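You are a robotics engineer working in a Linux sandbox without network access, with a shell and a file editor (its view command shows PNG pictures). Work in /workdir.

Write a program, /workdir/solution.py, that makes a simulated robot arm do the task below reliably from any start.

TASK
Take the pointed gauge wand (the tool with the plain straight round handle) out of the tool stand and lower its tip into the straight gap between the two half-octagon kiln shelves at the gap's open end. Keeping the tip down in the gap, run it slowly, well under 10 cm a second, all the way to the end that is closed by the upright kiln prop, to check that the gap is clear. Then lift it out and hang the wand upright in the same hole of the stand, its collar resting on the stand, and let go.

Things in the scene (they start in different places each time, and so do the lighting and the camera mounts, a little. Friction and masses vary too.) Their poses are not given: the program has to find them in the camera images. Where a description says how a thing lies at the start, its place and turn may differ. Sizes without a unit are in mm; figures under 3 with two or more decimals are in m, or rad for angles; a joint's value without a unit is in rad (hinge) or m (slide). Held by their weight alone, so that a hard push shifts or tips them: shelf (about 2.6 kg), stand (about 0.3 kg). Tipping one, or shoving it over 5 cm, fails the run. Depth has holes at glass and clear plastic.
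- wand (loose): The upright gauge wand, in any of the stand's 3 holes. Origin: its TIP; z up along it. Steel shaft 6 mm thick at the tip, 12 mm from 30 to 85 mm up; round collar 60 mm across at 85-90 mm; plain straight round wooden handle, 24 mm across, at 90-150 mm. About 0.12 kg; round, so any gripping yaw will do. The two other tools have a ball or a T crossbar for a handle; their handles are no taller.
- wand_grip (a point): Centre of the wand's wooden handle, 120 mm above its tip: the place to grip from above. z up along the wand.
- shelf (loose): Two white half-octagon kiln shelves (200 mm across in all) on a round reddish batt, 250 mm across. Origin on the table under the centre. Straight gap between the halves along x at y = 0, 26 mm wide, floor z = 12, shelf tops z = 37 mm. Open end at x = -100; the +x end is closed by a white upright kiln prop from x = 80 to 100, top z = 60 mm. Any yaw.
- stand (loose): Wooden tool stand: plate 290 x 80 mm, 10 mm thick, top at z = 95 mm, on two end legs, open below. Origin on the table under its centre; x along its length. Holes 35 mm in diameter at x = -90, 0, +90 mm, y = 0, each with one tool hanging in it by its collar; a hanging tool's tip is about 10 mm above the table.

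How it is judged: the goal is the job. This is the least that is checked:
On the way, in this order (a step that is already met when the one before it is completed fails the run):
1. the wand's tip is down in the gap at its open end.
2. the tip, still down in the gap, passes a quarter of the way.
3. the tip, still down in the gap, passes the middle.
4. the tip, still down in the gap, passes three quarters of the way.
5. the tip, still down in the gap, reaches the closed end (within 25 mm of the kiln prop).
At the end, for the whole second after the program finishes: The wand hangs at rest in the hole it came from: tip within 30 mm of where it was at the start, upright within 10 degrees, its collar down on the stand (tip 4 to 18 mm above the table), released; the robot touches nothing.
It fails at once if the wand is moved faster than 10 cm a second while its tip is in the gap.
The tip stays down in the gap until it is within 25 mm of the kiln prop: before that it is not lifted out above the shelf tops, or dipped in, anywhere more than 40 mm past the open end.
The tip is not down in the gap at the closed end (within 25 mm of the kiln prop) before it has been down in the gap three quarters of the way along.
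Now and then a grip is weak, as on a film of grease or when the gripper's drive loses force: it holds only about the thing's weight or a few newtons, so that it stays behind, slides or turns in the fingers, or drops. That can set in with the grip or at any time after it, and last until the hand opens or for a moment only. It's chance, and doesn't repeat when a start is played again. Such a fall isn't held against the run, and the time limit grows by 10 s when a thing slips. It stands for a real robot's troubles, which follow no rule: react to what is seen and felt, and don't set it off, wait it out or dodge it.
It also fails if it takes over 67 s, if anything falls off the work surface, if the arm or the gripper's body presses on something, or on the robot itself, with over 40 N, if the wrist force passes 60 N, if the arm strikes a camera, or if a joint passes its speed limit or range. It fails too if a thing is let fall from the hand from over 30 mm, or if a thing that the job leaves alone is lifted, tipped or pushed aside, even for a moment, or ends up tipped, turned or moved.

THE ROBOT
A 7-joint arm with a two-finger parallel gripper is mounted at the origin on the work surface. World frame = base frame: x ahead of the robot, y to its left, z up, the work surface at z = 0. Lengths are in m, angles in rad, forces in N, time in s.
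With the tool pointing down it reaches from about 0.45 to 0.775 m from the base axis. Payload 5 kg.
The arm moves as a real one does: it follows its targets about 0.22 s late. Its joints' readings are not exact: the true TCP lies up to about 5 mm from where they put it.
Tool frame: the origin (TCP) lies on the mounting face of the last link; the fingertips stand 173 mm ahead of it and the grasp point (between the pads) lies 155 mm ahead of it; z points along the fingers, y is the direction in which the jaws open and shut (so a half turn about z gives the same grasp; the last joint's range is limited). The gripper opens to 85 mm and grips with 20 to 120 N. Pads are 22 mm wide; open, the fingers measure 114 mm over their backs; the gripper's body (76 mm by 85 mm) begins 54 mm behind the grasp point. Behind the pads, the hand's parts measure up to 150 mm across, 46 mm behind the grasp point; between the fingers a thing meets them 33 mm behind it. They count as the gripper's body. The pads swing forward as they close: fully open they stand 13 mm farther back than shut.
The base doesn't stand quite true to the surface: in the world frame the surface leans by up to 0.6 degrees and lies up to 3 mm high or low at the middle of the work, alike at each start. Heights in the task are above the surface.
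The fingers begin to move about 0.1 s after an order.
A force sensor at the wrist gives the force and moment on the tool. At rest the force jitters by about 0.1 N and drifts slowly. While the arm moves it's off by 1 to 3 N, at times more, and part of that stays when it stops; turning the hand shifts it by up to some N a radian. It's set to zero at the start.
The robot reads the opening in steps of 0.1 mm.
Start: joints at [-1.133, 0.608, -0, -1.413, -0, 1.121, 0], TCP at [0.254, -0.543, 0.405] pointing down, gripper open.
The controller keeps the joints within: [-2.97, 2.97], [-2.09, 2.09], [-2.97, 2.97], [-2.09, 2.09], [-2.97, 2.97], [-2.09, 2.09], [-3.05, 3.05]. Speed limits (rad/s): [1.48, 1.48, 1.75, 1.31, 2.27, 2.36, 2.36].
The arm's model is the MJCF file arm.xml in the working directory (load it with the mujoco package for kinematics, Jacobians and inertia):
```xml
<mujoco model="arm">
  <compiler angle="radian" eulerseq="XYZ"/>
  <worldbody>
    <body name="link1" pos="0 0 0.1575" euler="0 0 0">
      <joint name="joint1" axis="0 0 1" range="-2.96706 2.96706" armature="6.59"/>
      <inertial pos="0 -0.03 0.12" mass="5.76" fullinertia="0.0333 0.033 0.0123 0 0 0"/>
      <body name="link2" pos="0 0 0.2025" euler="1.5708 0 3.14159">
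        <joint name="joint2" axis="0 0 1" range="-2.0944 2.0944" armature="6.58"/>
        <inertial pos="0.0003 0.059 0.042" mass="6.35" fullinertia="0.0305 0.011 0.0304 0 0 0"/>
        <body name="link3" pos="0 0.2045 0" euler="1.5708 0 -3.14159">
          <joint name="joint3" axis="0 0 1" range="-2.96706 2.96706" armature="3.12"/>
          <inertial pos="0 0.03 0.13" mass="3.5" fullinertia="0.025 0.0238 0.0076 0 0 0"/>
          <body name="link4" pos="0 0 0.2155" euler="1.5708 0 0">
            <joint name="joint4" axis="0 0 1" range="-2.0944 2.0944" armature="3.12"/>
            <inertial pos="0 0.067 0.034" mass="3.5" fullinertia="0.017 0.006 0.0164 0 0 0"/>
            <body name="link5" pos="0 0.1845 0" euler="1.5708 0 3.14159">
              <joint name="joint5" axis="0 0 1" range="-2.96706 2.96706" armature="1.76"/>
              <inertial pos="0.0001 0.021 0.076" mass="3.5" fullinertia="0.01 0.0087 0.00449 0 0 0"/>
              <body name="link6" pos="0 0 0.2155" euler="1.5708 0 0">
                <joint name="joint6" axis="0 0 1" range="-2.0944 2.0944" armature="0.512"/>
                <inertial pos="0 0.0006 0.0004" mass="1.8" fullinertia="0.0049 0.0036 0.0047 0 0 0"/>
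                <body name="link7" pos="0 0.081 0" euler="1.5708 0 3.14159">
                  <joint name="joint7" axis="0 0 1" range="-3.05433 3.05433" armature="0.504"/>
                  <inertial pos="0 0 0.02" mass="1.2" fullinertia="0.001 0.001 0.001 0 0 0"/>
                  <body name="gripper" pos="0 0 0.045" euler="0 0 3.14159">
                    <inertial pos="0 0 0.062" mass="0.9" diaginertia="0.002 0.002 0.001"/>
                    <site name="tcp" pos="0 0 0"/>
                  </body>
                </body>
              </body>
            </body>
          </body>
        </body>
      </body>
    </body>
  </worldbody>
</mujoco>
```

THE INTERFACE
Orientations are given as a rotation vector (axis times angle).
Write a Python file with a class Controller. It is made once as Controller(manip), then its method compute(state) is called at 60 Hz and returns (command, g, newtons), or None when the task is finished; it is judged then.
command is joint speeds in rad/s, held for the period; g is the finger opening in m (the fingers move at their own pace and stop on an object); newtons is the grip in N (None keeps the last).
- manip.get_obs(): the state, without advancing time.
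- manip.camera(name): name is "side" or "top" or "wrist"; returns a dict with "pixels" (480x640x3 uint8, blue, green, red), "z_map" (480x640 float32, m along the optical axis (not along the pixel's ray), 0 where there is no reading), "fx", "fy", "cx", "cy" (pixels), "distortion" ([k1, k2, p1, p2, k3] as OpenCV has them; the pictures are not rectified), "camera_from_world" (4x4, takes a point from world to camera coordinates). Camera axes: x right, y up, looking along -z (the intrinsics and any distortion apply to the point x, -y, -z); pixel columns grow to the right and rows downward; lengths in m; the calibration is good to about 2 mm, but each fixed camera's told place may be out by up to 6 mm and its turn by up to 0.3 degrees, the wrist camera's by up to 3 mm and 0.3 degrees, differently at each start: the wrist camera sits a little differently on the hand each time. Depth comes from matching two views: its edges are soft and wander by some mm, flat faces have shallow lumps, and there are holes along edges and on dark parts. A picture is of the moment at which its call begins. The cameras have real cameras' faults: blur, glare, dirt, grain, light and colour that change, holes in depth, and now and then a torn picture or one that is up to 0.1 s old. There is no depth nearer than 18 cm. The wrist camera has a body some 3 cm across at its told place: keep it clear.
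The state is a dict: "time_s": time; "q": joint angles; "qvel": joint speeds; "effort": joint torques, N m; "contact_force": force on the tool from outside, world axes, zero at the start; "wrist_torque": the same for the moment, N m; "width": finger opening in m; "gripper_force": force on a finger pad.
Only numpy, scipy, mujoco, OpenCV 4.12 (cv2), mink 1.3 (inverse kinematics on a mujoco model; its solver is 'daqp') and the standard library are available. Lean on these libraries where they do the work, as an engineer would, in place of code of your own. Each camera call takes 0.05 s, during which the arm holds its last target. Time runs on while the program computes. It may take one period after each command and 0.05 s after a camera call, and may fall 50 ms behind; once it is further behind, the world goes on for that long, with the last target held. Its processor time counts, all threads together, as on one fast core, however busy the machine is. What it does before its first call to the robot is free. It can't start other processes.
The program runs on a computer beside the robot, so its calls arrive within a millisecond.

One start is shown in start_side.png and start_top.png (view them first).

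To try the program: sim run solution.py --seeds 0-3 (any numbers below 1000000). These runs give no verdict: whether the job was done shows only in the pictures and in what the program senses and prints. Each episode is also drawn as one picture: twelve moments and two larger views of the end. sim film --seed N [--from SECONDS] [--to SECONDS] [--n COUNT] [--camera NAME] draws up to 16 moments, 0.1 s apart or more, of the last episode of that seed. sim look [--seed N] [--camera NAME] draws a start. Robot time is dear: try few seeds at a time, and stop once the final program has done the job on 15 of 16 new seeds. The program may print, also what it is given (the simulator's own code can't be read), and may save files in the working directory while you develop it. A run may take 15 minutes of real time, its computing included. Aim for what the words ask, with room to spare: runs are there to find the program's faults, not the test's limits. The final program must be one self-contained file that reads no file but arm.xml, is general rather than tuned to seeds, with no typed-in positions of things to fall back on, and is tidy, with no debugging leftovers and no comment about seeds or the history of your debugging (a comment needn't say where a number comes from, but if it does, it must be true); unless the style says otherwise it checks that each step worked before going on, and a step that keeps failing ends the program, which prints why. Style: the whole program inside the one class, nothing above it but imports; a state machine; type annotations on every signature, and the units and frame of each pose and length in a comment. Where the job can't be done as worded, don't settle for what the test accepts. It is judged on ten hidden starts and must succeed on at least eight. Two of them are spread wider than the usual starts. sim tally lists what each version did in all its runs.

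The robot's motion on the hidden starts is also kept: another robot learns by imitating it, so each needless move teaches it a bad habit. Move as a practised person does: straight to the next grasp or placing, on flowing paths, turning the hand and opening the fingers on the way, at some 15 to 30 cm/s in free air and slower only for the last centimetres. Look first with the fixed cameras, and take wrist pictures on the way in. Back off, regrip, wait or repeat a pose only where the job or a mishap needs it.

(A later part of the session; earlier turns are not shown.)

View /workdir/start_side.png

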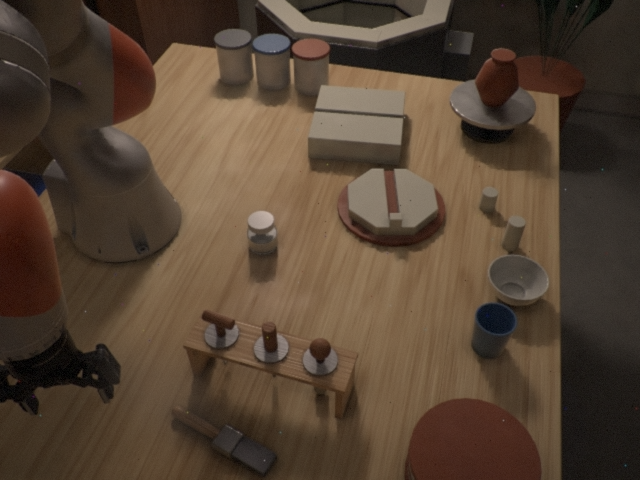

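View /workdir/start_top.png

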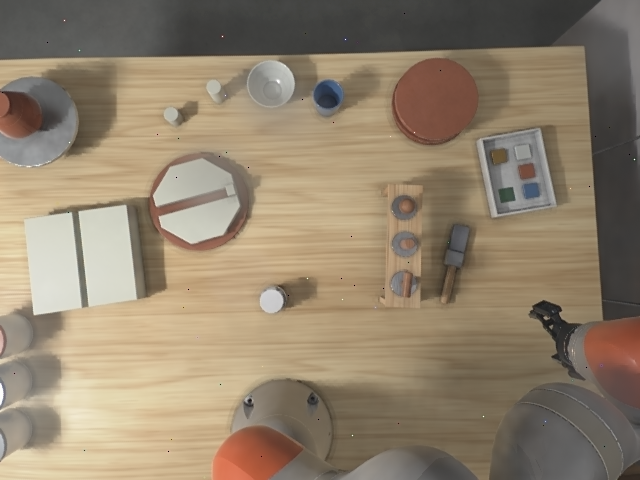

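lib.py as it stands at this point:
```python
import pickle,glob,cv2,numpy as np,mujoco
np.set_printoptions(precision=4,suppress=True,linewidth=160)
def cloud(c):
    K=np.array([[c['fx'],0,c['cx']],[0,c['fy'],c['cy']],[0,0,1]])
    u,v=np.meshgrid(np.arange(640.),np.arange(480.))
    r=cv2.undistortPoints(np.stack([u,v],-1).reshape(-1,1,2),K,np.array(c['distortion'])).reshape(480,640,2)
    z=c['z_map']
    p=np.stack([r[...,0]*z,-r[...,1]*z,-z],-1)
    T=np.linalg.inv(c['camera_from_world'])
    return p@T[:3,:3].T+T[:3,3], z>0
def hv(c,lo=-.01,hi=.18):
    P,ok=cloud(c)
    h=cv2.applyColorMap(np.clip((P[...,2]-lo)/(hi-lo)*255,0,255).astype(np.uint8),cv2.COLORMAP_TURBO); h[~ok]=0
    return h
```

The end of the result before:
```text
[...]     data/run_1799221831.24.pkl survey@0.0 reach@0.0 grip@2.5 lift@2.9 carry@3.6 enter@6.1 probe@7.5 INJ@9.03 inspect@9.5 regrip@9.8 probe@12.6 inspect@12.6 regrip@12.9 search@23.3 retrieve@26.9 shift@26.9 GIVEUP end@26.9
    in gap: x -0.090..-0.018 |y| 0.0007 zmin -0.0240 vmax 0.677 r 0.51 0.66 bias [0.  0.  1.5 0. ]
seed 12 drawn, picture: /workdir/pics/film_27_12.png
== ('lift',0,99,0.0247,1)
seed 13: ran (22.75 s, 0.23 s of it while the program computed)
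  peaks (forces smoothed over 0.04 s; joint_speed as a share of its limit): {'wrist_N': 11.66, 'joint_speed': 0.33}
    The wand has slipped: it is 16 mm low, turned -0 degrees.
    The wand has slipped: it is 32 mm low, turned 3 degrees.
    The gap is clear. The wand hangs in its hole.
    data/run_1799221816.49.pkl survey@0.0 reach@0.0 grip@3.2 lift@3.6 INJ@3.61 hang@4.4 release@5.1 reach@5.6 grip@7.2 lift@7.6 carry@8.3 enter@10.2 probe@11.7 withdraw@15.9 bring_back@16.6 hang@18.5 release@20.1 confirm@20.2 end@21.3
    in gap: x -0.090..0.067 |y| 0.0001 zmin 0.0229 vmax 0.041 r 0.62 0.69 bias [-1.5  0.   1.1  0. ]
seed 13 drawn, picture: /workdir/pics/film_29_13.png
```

```bash
cd /workdir; wc solution.py; grep -o 'def [a-z_]*' solution.py | sort | uniq -d; python -c "
from lib import *
log,pics,k=pickle.load(open('data/run_1799221831.24.pkl','rb'));print(k['shelf'])
for l in log[::6]:
  if 8.9<l['time_s']<16: print(round(l['time_s'],2),l['state'],l['target'],(l['hand'][2]*1e3).round(1),l['load'].round(2),round(l['width'],4))
log,pics,k=pickle.load(open('data/run_1799221849.36.pkl','rb'))
for l in log[::4]:
  if 14<l['time_s']<16.8 or 19.6<l['time_s']<21: print(round(l['time_s'],2),l['state'],l['hand'],l['load'].round(2),l['q'].round(2))
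"; sim film --seed 12 --from 9 --to 24 --camera wrist; sim film --seed 11 --from 7 --to 38
```

```text
 1089  6658 60104 solution.py
def aim
[ 0.6003  0.1897  0.0039 -1.5179]
8.91 probe [0.5983 0.2272 0.1519 0.0608 0.    ] 151.8 [-0.18 -0.08  0.01 -0.02 -0.    0.  ] 0.0232
9.06 probe [0.5985 0.2232 0.1519 0.0608 0.    ] 151.8 [ 0.26  0.32  0.14 -0.02 -0.    0.01] 0.0232
9.16 probe [0.5988 0.2193 0.1519 0.0608 0.    ] 151.8 [ 0.14 -0.13  0.48 -0.    0.   -0.  ] 0.0246
9.26 probe [0.599  0.2153 0.1519 0.0608 0.    ] 151.9 [ 0.07 -0.05  0.75 -0.02  0.    0.  ] 0.0247
9.36 probe [0.5992 0.2113 0.1519 0.0608 0.    ] 151.9 [-0.14  0.62  0.77  0.17  0.01  0.  ] 0.0247
9.46 inspect [0.5993 0.208  0.1519 0.0608 0.    ] 151.9 [-0.06  0.4   1.2   0.12  0.01 -0.01] 0.0247
9.56 inspect [0.5993 0.208  0.1519 0.0608 0.    ] 151.9 [ 0.43 -0.01  1.05  0.08  0.01  0.01] 0.0247
9.66 inspect [0.5993 0.208  0.1519 0.0608 0.    ] 151.9 [0.12 0.05 1.04 0.09 0.01 0.  ] 0.0247
9.76 regrip [0.5993 0.208  0.1519 0.0608 0.    ] 151.9 [-0.09  0.18  1.01  0.1   0.01 -0.  ] 0.0247
9.91 regrip [0.5993 0.208  0.1519 0.0608 0.    ] 151.9 [-0.05  0.21  0.86  0.11  0.01  0.  ] 0.0247
10.01 regrip [0.5993 0.208  0.1519 0.0608 0.    ] 151.9 [-0.16  0.52  1.05  0.11  0.01  0.  ] 0.0247
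10.11 regrip [0.5993 0.208  0.1519 0.0608 0.    ] 151.9 [-0.24  0.3   1.05  0.11  0.01 -0.  ] 0.0247
10.26 regrip [0.5993 0.208  0.1517 0.0608 0.    ] 151.9 [-0.08  0.52  0.88  0.11  0.01 -0.  ] 0.0247
10.36 regrip [0.5993 0.208  0.1513 0.0608 0.    ] 151.8 [-0.12  0.34  1.69  0.11  0.01  0.01] 0.0247
10.46 regrip [0.5993 0.208  0.1509 0.0608 0.    ] 151.7 [-0.01  0.34  2.92  0.07  0.01 -0.  ] 0.0247
10.56 regrip [0.5993 0.208  0.1505 0.0608 0.    ] 151.4 [-0.05  0.16  3.58  0.06  0.    0.  ] 0.0247
10.66 regrip [0.5993 0.208  0.1501 0.0608 0.    ] 151.1 [-0.08  0.22  3.97  0.06  0.01 -0.  ] 0.0247
10.76 regrip [0.5993 0.208  0.1497 0.0608 0.    ] 150.7 [0.01 0.   4.05 0.08 0.01 0.  ] 0.0247
10.86 regrip [0.5993 0.208  0.1493 0.0608 0.    ] 150.3 [ 0.03  0.2   4.44  0.09  0.   -0.  ] 0.0247
10.96 regrip [0.5993 0.208  0.1489 0.0608 0.    ] 149.9 [-0.31  0.18  4.58  0.1   0.01 -0.  ] 0.0247
11.06 regrip [0.5993 0.208  0.1485 0.0608 0.    ] 149.6 [-0.07  0.04  4.81  0.11  0.01  0.  ] 0.0247
11.16 regrip [0.5993 0.208  0.1481 0.0608 0.    ] 149.2 [-0.06 -0.    4.9   0.12  0.01  0.  ] 0.0247
11.26 regrip [0.5993 0.208  0.1477 0.0608 0.    ] 148.8 [-0.1  -0.04  5.39  0.12  0.01 -0.  ] 0.0247
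11.36 regrip [0.5993 0.208  0.1473 0.0608 0.    ] 148.4 [-0.24  0.22  5.46  0.14  0.01 -0.  ] 0.0247
11.46 regrip [0.5994 0.208  0.1476 0.0608 0.    ] 148.0 [-0.27  0.16  6.    0.15  0.01  0.  ] 0.0247
11.56 regrip [0.5995 0.208  0.1483 0.0608 0.    ] 147.8 [-0.19  0.07  5.8   0.16  0.01  0.  ] 0.0247
11.66 regrip [0.5995 0.208  0.1483 0.0608 0.    ] 148.0 [-0.06  0.48  2.47  0.16  0.01  0.  ] 0.0247
11.76 regrip [0.5995 0.208  0.1483 0.0608 0.    ] 148.1 [-0.15  0.23  0.68  0.07  0.    0.  ] 0.0247
11.91 regrip [0.5995 0.208  0.1492 0.0608 0.    ] 148.2 [-0.05  0.16  0.22  0.03  0.    0.  ] 0.0247
12.01 regrip [0.5994 0.208  0.1528 0.0608 0.    ] 148.5 [-0.   -0.1   0.1   0.02  0.01 -0.  ] 0.0247
12.11 regrip [0.5994 0.208  0.1567 0.0608 0.    ] 150.0 [-0.11 -0.    0.26 -0.    0.    0.01] 0.0247
12.21 regrip [0.5993 0.208  0.1592 0.0608 0.    ] 152.7 [-0.38 -0.18  0.45 -0.01  0.01 -0.01] 0.0247
12.31 regrip [0.5993 0.208  0.1593 0.0608 0.    ] 155.7 [ 0.07  0.05  1.01 -0.02 -0.   -0.  ] 0.0247
12.41 regrip [0.5993 0.208  0.1593 0.0608 0.    ] 157.6 [-0.33 -0.07  0.82 -0.02 -0.    0.01] 0.0247
12.51 regrip [0.5993 0.208  0.1593 0.0608 0.    ] 158.6 [-0.04  0.03  0.92 -0.02  0.    0.  ] 0.0247
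12.66 inspect [0.5993 0.208  0.1593 0.0608 0.    ] 159.1 [-0.2  -0.21 -0.09  0.   -0.    0.  ] 0.0247
12.76 inspect [0.5993 0.208  0.1593 0.0608 0.    ] 159.2 [-0.05 -0.13  0.01 -0.   -0.01  0.01] 0.0247
12.86 inspect [0.5993 0.208  0.1593 0.0608 0.    ] 159.3 [-0.07 -0.19 -0.09 -0.   -0.   -0.  ] 0.0247
13.01 regrip [0.5993 0.208  0.1593 0.0608 0.    ] 159.3 [-0.   -0.12 -0.19  0.   -0.   -0.  ] 0.0247
13.11 regrip [0.5993 0.208  0.1593 0.0608 0.    ] 159.3 [ 0.23 -0.08 -0.29  0.   -0.   -0.  ] 0.0247
13.21 regrip [0.5993 0.208  0.1593 0.0608 0.    ] 159.3 [ 0.01 -0.08 -0.15  0.   -0.   -0.  ] 0.0247
13.36 regrip [0.5993 0.208  0.1593 0.0608 0.    ] 159.3 [-0.07 -0.01 -0.16 -0.   -0.    0.  ] 0.0247
13.46 regrip [0.5993 0.208  0.159  0.0608 0.    ] 159.3 [ 0.04 -0.05 -0.32 -0.   -0.01  0.  ] 0.0247
13.56 regrip [0.5993 0.208  0.1586 0.0608 0.    ] 159.2 [-0.21 -0.17  0.13 -0.01 -0.    0.  ] 0.0247
13.66 regrip [0.5993 0.208  0.1582 0.0608 0.    ] 159.0 [-0.14 -0.2  -0.01  0.01 -0.    0.01] 0.0247
13.76 regrip [0.5993 0.208  0.1578 0.0608 0.    ] 158.6 [ 0.04 -0.13 -0.02  0.01 -0.   -0.01] 0.0247
13.86 regrip [0.5993 0.208  0.1574 0.0608 0.    ] 158.3 [ 0.12 -0.12  0.19  0.01 -0.    0.  ] 0.0247
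13.96 regrip [0.5993 0.208  0.157  0.0608 0.    ] 157.9 [ 0.06 -0.11  0.08  0.02 -0.    0.  ] 0.0247
14.06 regrip [0.5993 0.208  0.1566 0.0608 0.    ] 157.5 [ 0.09 -0.3   0.1   0.01 -0.01  0.  ] 0.0247
14.16 regrip [0.5993 0.208  0.1562 0.0608 0.    ] 157.1 [ 0.15 -0.07  0.29  0.01 -0.   -0.  ] 0.0247
14.26 regrip [0.5993 0.208  0.1558 0.0608 0.    ] 156.7 [ 0.15 -0.16  0.09  0.01 -0.01 -0.  ] 0.0247
14.36 regrip [0.5993 0.208  0.1554 0.0608 0.    ] 156.3 [-0.03 -0.24  0.07  0.01  0.    0.  ] 0.0247
14.46 regrip [0.5993 0.208  0.155  0.0608 0.    ] 155.9 [ 0.22 -0.22  0.09  0.02 -0.   -0.  ] 0.0247
14.56 regrip [0.5993 0.208  0.1546 0.0608 0.    ] 155.5 [ 0.3  -0.11  0.05  0.01 -0.01  0.01] 0.0247
14.66 regrip [0.5993 0.208  0.1542 0.0608 0.    ] 155.1 [ 0.11 -0.09  0.2   0.01  0.   -0.  ] 0.0247
14.76 regrip [0.5993 0.208  0.1538 0.0608 0.    ] 154.7 [ 0.3  -0.28  0.03  0.02  0.   -0.  ] 0.0247
14.86 regrip [0.5993 0.208  0.1534 0.0608 0.    ] 154.3 [ 0.03 -0.24  0.23  0.01 -0.   -0.01] 0.0247
14.96 regrip [0.5993 0.208  0.153  0.0608 0.    ] 153.9 [ 0.06 -0.27 -0.01  0.02 -0.01 -0.01] 0.0247
15.06 regrip [0.5993 0.208  0.1526 0.0608 0.    ] 153.5 [ 0.12 -0.22  0.    0.02 -0.01 -0.01] 0.0247
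15.16 regrip [0.5993 0.208  0.1522 0.0608 0.    ] 153.1 [ 0.05 -0.17 -0.02  0.01 -0.   -0.01] 0.0247
15.26 regrip [0.5993 0.208  0.1518 0.0608 0.    ] 152.7 [-0.02 -0.18  0.12  0.02 -0.   -0.  ] 0.0247
15.36 regrip [0.5993 0.208  0.1514 0.0608 0.    ] 152.3 [ 0.12 -0.37 -0.19  0.02 -0.01 -0.01] 0.0247
15.46 regrip [0.5993 0.208  0.151  0.0608 0.    ] 151.9 [ 0.29 -0.15  0.18  0.01 -0.   -0.01] 0.0247
15.56 regrip [0.5993 0.208  0.1506 0.0608 0.    ] 151.5 [ 0.16 -0.23  0.25  0.02 -0.01 -0.  ] 0.0247
15.66 regrip [0.5993 0.208  0.1502 0.0608 0.    ] 151.1 [ 0.02 -0.31  0.51  0.02 -0.01 -0.  ] 0.0247
15.76 regrip [0.5993 0.208  0.1498 0.0608 0.    ] 150.7 [-0.06 -0.19  0.26  0.02 -0.01  0.  ] 0.0247
15.86 regrip [0.5993 0.208  0.1494 0.0608 0.    ] 150.3 [-0.09 -0.14  0.35  0.02 -0.01 -0.  ] 0.0247
15.96 regrip [0.5993 0.208  0.149  0.0608 0.    ] 149.9 [-0.06 -0.14  0.61  0.03 -0.02  0.  ] 0.0247
14.06 bring_back [ 0.5134 -0.0059  0.0719 -1.9799  0.7192] [-0.67  0.14 -1.48  0.11 -0.05  0.01] [ 0.27  0.99  0.   -1.45 -0.56  1.26  2.57]
14.12 bring_back [ 0.5136 -0.0059  0.0854 -1.9798  0.7192] [-0.12 -0.04 -0.64  0.08 -0.04 -0.  ] [ 0.27  0.96  0.   -1.45 -0.55  1.28  2.56]
14.19 bring_back [ 0.5138 -0.0059  0.1009 -1.9798  0.7192] [ 0.03 -0.64 -0.48  0.05 -0.03  0.  ] [ 0.27  0.94  0.   -1.45 -0.55  1.3   2.54]
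14.26 bring_back [ 0.514  -0.0059  0.1176 -1.9798  0.7192] [ 0.13  0.2  -0.32  0.04 -0.02  0.  ] [ 0.26  0.91  0.   -1.46 -0.55  1.32  2.53]
14.32 bring_back [ 0.5141 -0.0059  0.135  -1.9797  0.7193] [ 0.3   0.51  0.22  0.03 -0.02  0.  ] [ 0.26  0.88  0.   -1.46 -0.55  1.34  2.51]
14.39 bring_back [ 0.5143 -0.0059  0.1528 -1.9797  0.7193] [-1.04  0.22  0.14  0.02 -0.01 -0.  ] [ 0.26  0.85  0.   -1.46 -0.54  1.37  2.5 ]
14.46 bring_back [ 0.5143 -0.0059  0.1708 -1.9797  0.7193] [ 0.22 -0.72 -0.17  0.01 -0.01  0.01] [ 0.26  0.82  0.   -1.46 -0.54  1.39  2.48]
14.53 bring_back [ 0.5144 -0.0059  0.1887 -1.9796  0.7193] [-0.43 -0.16  0.96 -0.02 -0.    0.  ] [ 0.26  0.79  0.   -1.45 -0.54  1.42  2.47]
14.59 bring_back [ 0.5144 -0.0059  0.2055 -1.9797  0.719 ] [ 0.86  0.09  0.94 -0.02  0.01  0.  ] [ 0.26  0.77  0.   -1.45 -0.53  1.44  2.45]
14.66 bring_back [ 0.5141 -0.0061  0.22   -1.98    0.7171] [ 0.27  0.7   1.06 -0.02  0.01  0.  ] [ 0.26  0.75  0.   -1.44 -0.53  1.47  2.44]
14.72 bring_back [ 0.5134 -0.0073  0.2313 -1.9812  0.7097] [ 0.54  1.26  1.31  0.01 -0.01  0.  ] [ 0.26  0.73  0.   -1.44 -0.53  1.48  2.42]
14.79 bring_back [ 0.5117 -0.0103  0.2391 -1.9841  0.6919] [-0.24  2.04 -0.39  0.03 -0.02 -0.01] [ 0.25  0.7   0.   -1.45 -0.52  1.47  2.41]
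14.86 bring_back [ 0.5089 -0.0161  0.244  -1.9897  0.6596] [ 1.29  2.02  0.12  0.02 -0.02 -0.01] [ 0.23  0.68  0.   -1.47 -0.5   1.45  2.39]
14.93 bring_back [ 0.5048 -0.0248  0.2469 -1.9981  0.6119] [ 0.01  1.41 -0.4  -0.03 -0.01 -0.01] [ 0.2   0.64  0.   -1.5  -0.48  1.41  2.37]
14.99 bring_back [ 0.4996 -0.0359  0.2484 -2.0088  0.5512] [ 0.44  0.59  0.05 -0.11  0.02 -0.  ] [ 0.16  0.6   0.   -1.54 -0.44  1.36  2.33]
15.06 bring_back [ 0.4935 -0.0486  0.2492 -2.021   0.4813] [ 0.57  0.19  1.34 -0.2   0.05 -0.  ] [ 0.11  0.56  0.   -1.58 -0.4   1.31  2.29]
15.12 bring_back [ 0.4869 -0.062   0.2494 -2.034   0.4055] [ 1.13 -0.88 -0.02 -0.27  0.07  0.  ] [ 0.05  0.51  0.   -1.62 -0.35  1.25  2.24]
15.19 bring_back [ 0.4799 -0.0758  0.2493 -2.0475  0.3261] [-0.45  0.61  0.55 -0.33  0.1  -0.01] [-0.01  0.47  0.   -1.66 -0.29  1.19  2.17]
15.26 bring_back [ 0.4726 -0.0898  0.2492 -2.0612  0.2448] [-1.29  0.63 -0.28 -0.39  0.13 -0.01] [-0.07  0.44 -0.   -1.7  -0.23  1.14  2.09]
15.32 bring_back [ 0.4653 -0.1037  0.249  -2.075   0.1625] [-0.85 -0.39 -0.24 -0.44  0.16 -0.01] [-0.14  0.41 -0.   -1.74 -0.15  1.09  2.  ]
15.39 bring_back [ 0.4581 -0.1176  0.2488 -2.0895  0.0804] [-0.   -0.04  0.64 -0.49  0.2  -0.01] [-0.22  0.38 -0.01 -1.77 -0.07  1.05  1.9 ]
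15.46 bring_back [ 0.4511 -0.1312  0.2489 -2.1049 -0.0009] [-1.01  0.01  1.12 -0.52  0.22 -0.01] [-0.29  0.36 -0.01 -1.79  0.02  1.02  1.79]
15.53 back_off [ 0.4445 -0.1445  0.2491 -2.1211 -0.081 ] [-1.13 -5.3   0.13 -0.92  0.38  0.  ] [-0.36  0.35 -0.02 -1.81  0.12  1.    1.68]
15.59 back_off [ 0.4418 -0.1493  0.2488 -2.1359 -0.153 ] [-2.9  -5.95 -0.08 -1.02  0.52 -0.  ] [-0.42  0.34 -0.02 -1.83  0.2   0.99  1.6 ]
15.66 back_off [ 0.4433 -0.1458  0.2488 -2.1447 -0.2036] [-0.99 -1.11 -0.45 -0.78  0.44  0.  ] [-0.44  0.34 -0.01 -1.85  0.26  0.97  1.55]
15.72 back_off [ 0.4453 -0.1418  0.2496 -2.1504 -0.2353] [-0.73 -0.39 -0.07 -0.76  0.43  0.  ] [-0.45  0.33 -0.01 -1.86  0.3   0.96  1.52]
15.79 back_off [ 0.4469 -0.1391  0.2511 -2.1542 -0.2543] [ 0.52 -0.38 -0.44 -0.78  0.44 -0.  ] [-0.46  0.33 -0.   -1.86  0.32  0.96  1.51]
15.86 back_off [ 0.4478 -0.1372  0.253  -2.1566 -0.2655] [ 0.48 -0.15 -0.49 -0.79  0.46  0.  ] [-0.46  0.33 -0.   -1.86  0.33  0.96  1.5 ]
15.93 back_off [ 0.4485 -0.1362  0.2553 -2.1581 -0.272 ] [ 0.39 -0.37 -0.22 -0.8   0.47 -0.  ] [-0.46  0.32 -0.   -1.86  0.34  0.96  1.5 ]
15.99 back_off [ 0.4489 -0.1355  0.2577 -2.1589 -0.2757] [ 0.02 -0.43  0.3  -0.81  0.48 -0.01] [-0.46  0.32 -0.   -1.86  0.34  0.97  1.5 ]
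16.06 back_off [ 0.4491 -0.1351  0.2602 -2.1594 -0.2779] [ 0.26 -0.17  0.24 -0.82  0.47 -0.  ] [-0.46  0.32 -0.   -1.86  0.35  0.97  1.5 ]
16.12 back_off [ 0.4492 -0.1349  0.2628 -2.1596 -0.279 ] [ 0.27 -0.39 -0.07 -0.82  0.47 -0.01] [-0.46  0.31 -0.   -1.86  0.35  0.98  1.5 ]
16.19 back_off [ 0.4493 -0.1348  0.2654 -2.1598 -0.2798] [ 0.26 -0.6  -0.09 -0.82  0.48 -0.  ] [-0.46  0.31 -0.   -1.86  0.34  0.98  1.5 ]
16.26 back_off [ 0.4494 -0.1347  0.2681 -2.1598 -0.2802] [ 0.43 -0.37  0.05 -0.82  0.48  0.  ] [-0.47  0.3  -0.   -1.85  0.34  0.99  1.51]
16.32 back_off [ 0.4494 -0.1347  0.2707 -2.1599 -0.2804] [ 0.2  -0.26 -0.06 -0.83  0.48 -0.02] [-0.47  0.3  -0.   -1.85  0.34  1.    1.51]
16.39 back_off [ 0.4494 -0.1346  0.2733 -2.1599 -0.2805] [ 0.24 -0.05  0.21 -0.82  0.48 -0.01] [-0.47  0.3  -0.   -1.85  0.34  1.    1.51]
16.46 back_off [ 0.4494 -0.1346  0.2755 -2.1599 -0.2806] [ 0.22 -0.15  0.37 -0.82  0.48 -0.01] [-0.47  0.29 -0.   -1.84  0.34  1.01  1.51]
16.52 back_off [ 0.4494 -0.1346  0.2769 -2.1599 -0.2806] [ 0.18 -0.26  0.29 -0.82  0.48 -0.01] [-0.47  0.29 -0.   -1.84  0.34  1.01  1.51]
16.59 back_off [ 0.4494 -0.1346  0.2778 -2.1599 -0.2806] [ 0.25 -0.31  0.2  -0.82  0.48 -0.01] [-0.47  0.29 -0.   -1.84  0.34  1.01  1.51]
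16.66 back_off [ 0.4494 -0.1346  0.2784 -2.16   -0.2806] [ 0.19 -0.35  0.18 -0.82  0.48 -0.  ] [-0.47  0.29 -0.   -1.84  0.34  1.01  1.52]
16.77 bring_back [ 0.4494 -0.1346  0.2789 -2.16   -0.2806] [-0.   -0.07 -0.34 -0.    0.    0.01] [-0.47  0.29 -0.   -1.84  0.34  1.01  1.52]
19.61 hang [ 0.3553 -0.3389  0.1463 -2.3138 -1.1344] [-0.05 -0.14 -0.15 -0.04  0.04 -0.  ] [-1.23  0.96 -0.   -1.61  0.93  1.45  0.51]
19.68 hang [ 0.3553 -0.3389  0.1453 -2.3138 -1.1343] [-0.12  0.15  0.07 -0.03  0.03  0.  ] [-1.23  0.96 -0.   -1.61  0.93  1.45  0.51]
19.74 hang [ 0.3553 -0.3389  0.1445 -2.3138 -1.1343] [ 0.14  0.12 -0.11 -0.03  0.03  0.01] [-1.23  0.97 -0.   -1.61  0.93  1.45  0.51]
19.81 hang [ 0.3553 -0.3389  0.144  -2.3138 -1.1343] [-0.07 -0.03  0.42 -0.02  0.03  0.  ] [-1.23  0.97 -0.   -1.61  0.93  1.45  0.51]
19.88 hang [ 0.3553 -0.3389  0.1436 -2.3138 -1.1343] [-0.04  0.14  0.31 -0.02  0.03  0.  ] [-1.23  0.97 -0.   -1.61  0.93  1.45  0.51]
19.94 hang [ 0.3553 -0.3389  0.1432 -2.3138 -1.1343] [ 0.07 -0.16  0.14 -0.02  0.03  0.  ] [-1.23  0.97 -0.   -1.61  0.93  1.45  0.51]
20.01 hang [ 0.3553 -0.3389  0.1429 -2.3138 -1.1343] [-0.11 -0.42  0.19 -0.01  0.03 -0.  ] [-1.23  0.97 -0.   -1.61  0.93  1.45  0.51]
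20.07 hang [ 0.3553 -0.3389  0.1426 -2.3138 -1.1343] [ 0.11 -0.16  0.08 -0.02  0.03 -0.  ] [-1.23  0.97 -0.   -1.61  0.93  1.45  0.51]
20.14 hang [ 0.3553 -0.3389  0.1423 -2.3138 -1.1343] [ 0.2   0.22  0.02 -0.02  0.03  0.  ] [-1.23  0.97 -0.   -1.61  0.93  1.45  0.51]
20.21 hang [ 0.3553 -0.3389  0.1421 -2.3138 -1.1343] [ 0.11  0.    0.32 -0.02  0.04 -0.  ] [-1.23  0.97 -0.   -1.61  0.93  1.45  0.51]
20.27 hang [ 0.3553 -0.3389  0.1418 -2.3138 -1.1343] [ 0.35  0.16  0.31 -0.02  0.04  0.  ] [-1.23  0.97 -0.   -1.61  0.93  1.45  0.51]
20.34 hang [ 0.3553 -0.3389  0.1415 -2.3138 -1.1343] [ 0.27 -0.03  0.18 -0.02  0.03 -0.  ] [-1.23  0.97 -0.   -1.61  0.93  1.45  0.51]
20.41 hang [ 0.3553 -0.3389  0.1413 -2.3138 -1.1343] [ 0.16  0.03  0.12 -0.02  0.03  0.  ] [-1.23  0.97 -0.   -1.61  0.93  1.45  0.51]
20.48 hang [ 0.3553 -0.3389  0.141  -2.3138 -1.1343] [-0.   -0.19  0.33 -0.02  0.03  0.01] [-1.23  0.97 -0.   -1.6   0.93  1.45  0.51]
20.54 hang [ 0.3553 -0.3389  0.1407 -2.3138 -1.1343] [ 0.08  0.06  0.27 -0.02  0.04 -0.  ] [-1.23  0.97 -0.   -1.6   0.93  1.45  0.51]
20.61 hang [ 0.3553 -0.3389  0.1405 -2.3138 -1.1343] [ 0.21 -0.19  0.37 -0.02  0.03 -0.  ] [-1.23  0.97 -0.   -1.6   0.93  1.45  0.51]
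20.68 hang [ 0.3553 -0.3389  0.1402 -2.3138 -1.1343] [ 0.25  0.05  0.17 -0.02  0.02  0.  ] [-1.23  0.97 -0.   -1.6   0.93  1.45  0.51]
20.74 hang [ 0.3553 -0.3389  0.1399 -2.3138 -1.1343] [ 0.23 -0.18  0.33 -0.02  0.03  0.  ] [-1.23  0.97 -0.   -1.6   0.93  1.45  0.51]
20.81 hang [ 0.3553 -0.3389  0.1397 -2.3138 -1.1343] [-0.34 -0.05  1.93  0.2  -0.2   0.05] [-1.23  0.97 -0.   -1.6   0.93  1.45  0.51]
20.88 release [ 0.3553 -0.3389  0.1395 -2.3136 -1.1347] [-0.8  -0.19  5.17  0.58 -0.57  0.12] [-1.23  0.98  0.   -1.6   0.93  1.45  0.51]
20.94 release [ 0.3553 -0.3388  0.1395 -2.3135 -1.1349] [-0.79 -0.19  5.02  0.56 -0.55  0.12] [-1.23  0.98  0.   -1.6   0.93  1.45  0.51]
picture: /workdir/pics/part_0_12.png
picture: /workdir/pics/part_1_11.png
```

View /workdir/pics/part_0_12.png

View /workdir/pics/part_1_11.png

```bash
cd /workdir; python -c "
from lib import *
log,pics,k=pickle.load(open('data/run_1799221831.24.pkl','rb'))
for l in log[::15]:
  if 16<l['time_s']<24: print(round(l['time_s'],2),l['state'],l['target'],(l['hand'][2]*1e3).round(1),l['load'].round(2),round(l['width'],4))"
```

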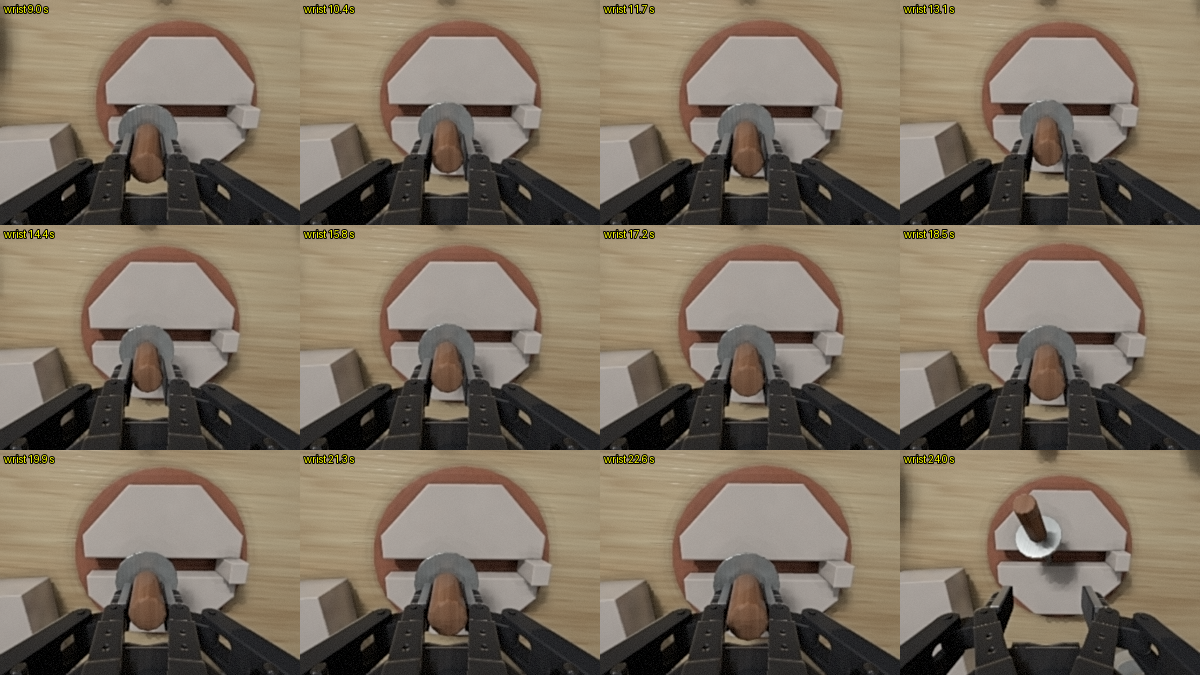

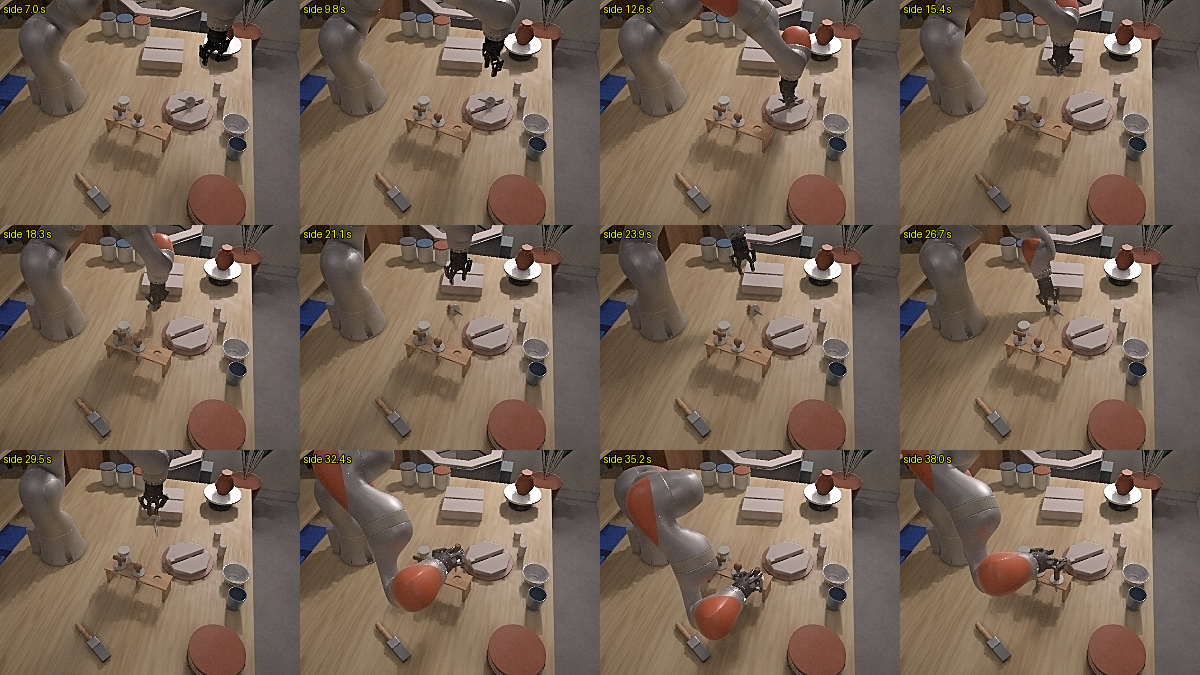

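```text
16.21 regrip [0.5993 0.208  0.148  0.0608 0.    ] 148.9 [ 0.18 -0.16  0.97  0.04 -0.01 -0.  ] 0.0247
16.46 regrip [0.5993 0.208  0.147  0.0608 0.    ] 147.9 [ 0.14 -0.07  0.96  0.05 -0.02 -0.01] 0.0247
16.71 regrip [0.5993 0.208  0.146  0.0608 0.    ] 147.0 [ 0.12 -0.35  1.46  0.06 -0.02 -0.  ] 0.0247
16.96 regrip [0.5993 0.208  0.145  0.0608 0.    ] 146.0 [ 0.31 -0.15  1.71  0.08 -0.02 -0.01] 0.0247
17.21 regrip [0.5993 0.208  0.144  0.0608 0.    ] 145.0 [ 0.19 -0.09  2.    0.09 -0.02 -0.  ] 0.0247
17.46 regrip [0.5993 0.208  0.143  0.0608 0.    ] 144.0 [-0.06  0.01  2.34  0.11 -0.03  0.  ] 0.0247
17.71 regrip [0.5993 0.208  0.142  0.0608 0.    ] 143.0 [ 0.22 -0.19  2.52  0.12 -0.03 -0.  ] 0.0247
17.96 regrip [0.5993 0.208  0.141  0.0608 0.    ] 142.0 [ 0.25  0.05  2.65  0.12 -0.03  0.  ] 0.0247
18.21 regrip [0.5993 0.208  0.14   0.0608 0.    ] 141.0 [ 0.01  0.07  2.71  0.12 -0.03  0.  ] 0.0247
18.46 regrip [0.5993 0.208  0.139  0.0608 0.    ] 140.0 [ 0.02  0.04  2.7   0.13 -0.04 -0.  ] 0.0247
18.71 regrip [0.5993 0.208  0.138  0.0608 0.    ] 139.0 [ 0.4   0.05  2.99  0.14 -0.02 -0.01] 0.0247
18.96 regrip [0.5993 0.208  0.137  0.0608 0.    ] 138.0 [ 0.29  0.12  3.16  0.15 -0.04 -0.01] 0.0247
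19.21 regrip [0.5993 0.208  0.136  0.0608 0.    ] 137.1 [ 0.36  0.4   3.22  0.15 -0.03 -0.01] 0.0247
19.46 regrip [0.5993 0.208  0.135  0.0608 0.    ] 136.1 [ 0.34  0.32  3.41  0.15 -0.03 -0.01] 0.0247
19.71 regrip [0.5993 0.208  0.134  0.0608 0.    ] 135.1 [ 0.2   0.15  3.54  0.16 -0.03 -0.01] 0.0247
19.96 regrip [0.5993 0.208  0.133  0.0608 0.    ] 134.1 [ 0.39  0.24  3.54  0.16 -0.03 -0.  ] 0.0247
20.21 regrip [0.5993 0.208  0.132  0.0608 0.    ] 133.1 [ 0.43  0.17  3.75  0.17 -0.04 -0.01] 0.0247
20.46 regrip [0.5993 0.208  0.131  0.0608 0.    ] 132.1 [ 0.23  0.16  3.97  0.18 -0.04 -0.01] 0.0247
20.71 regrip [0.5993 0.208  0.13   0.0608 0.    ] 131.1 [ 0.24  0.53  3.75  0.17 -0.04 -0.  ] 0.0247
20.96 regrip [0.5993 0.208  0.129  0.0608 0.    ] 130.1 [ 0.42  0.4   4.13  0.19 -0.05 -0.  ] 0.0247
21.21 regrip [0.5993 0.208  0.128  0.0608 0.    ] 129.1 [ 0.23  0.22  4.17  0.2  -0.05 -0.  ] 0.0247
21.46 regrip [0.5993 0.208  0.127  0.0608 0.    ] 128.1 [ 0.31  0.39  4.46  0.21 -0.05  0.  ] 0.0247
21.71 regrip [0.5993 0.208  0.126  0.0608 0.    ] 127.1 [ 0.15  0.26  4.51  0.23 -0.06 -0.  ] 0.0247
21.96 regrip [0.5993 0.208  0.125  0.0608 0.    ] 126.1 [ 0.34  0.71  4.82  0.28 -0.06 -0.01] 0.0247
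22.21 regrip [0.5993 0.208  0.124  0.0608 0.    ] 125.2 [ 0.18  0.96  5.08  0.4  -0.05  0.  ] 0.0247
22.46 regrip [0.5993 0.208  0.123  0.0608 0.    ] 124.2 [ 0.56  1.38  5.74  0.55 -0.05 -0.01] 0.0247
22.71 regrip [0.5996 0.2083 0.1242 0.0608 0.    ] 123.8 [ 0.12  0.7   2.61  0.35 -0.03 -0.01] 0.0247
22.96 regrip [0.5996 0.2083 0.1242 0.0608 0.    ] 124.1 [-0.09 -0.01 -0.32  0.08  0.01 -0.  ] 0.0247
23.21 regrip [0.5996 0.2083 0.1242 0.0608 0.    ] 124.3 [-2.44  1.03  7.58  0.51  0.48  0.01] 0.0267
23.46 search [0.5996 0.2083 0.1295 0.0608 0.    ] 124.7 [-0.09 -0.34  7.24 -0.    0.09 -0.  ] 0.018
23.71 search [0.5996 0.2083 0.1695 0.0608 0.    ] 137.6 [ 0.49 -0.52 -1.12  0.02 -0.01 -0.  ] 0.0551
23.96 search [0.5996 0.2083 0.212  0.0608 0.    ] 174.2 [-0.27 -0.3  -0.21  0.02 -0.   -0.  ] 0.058
```

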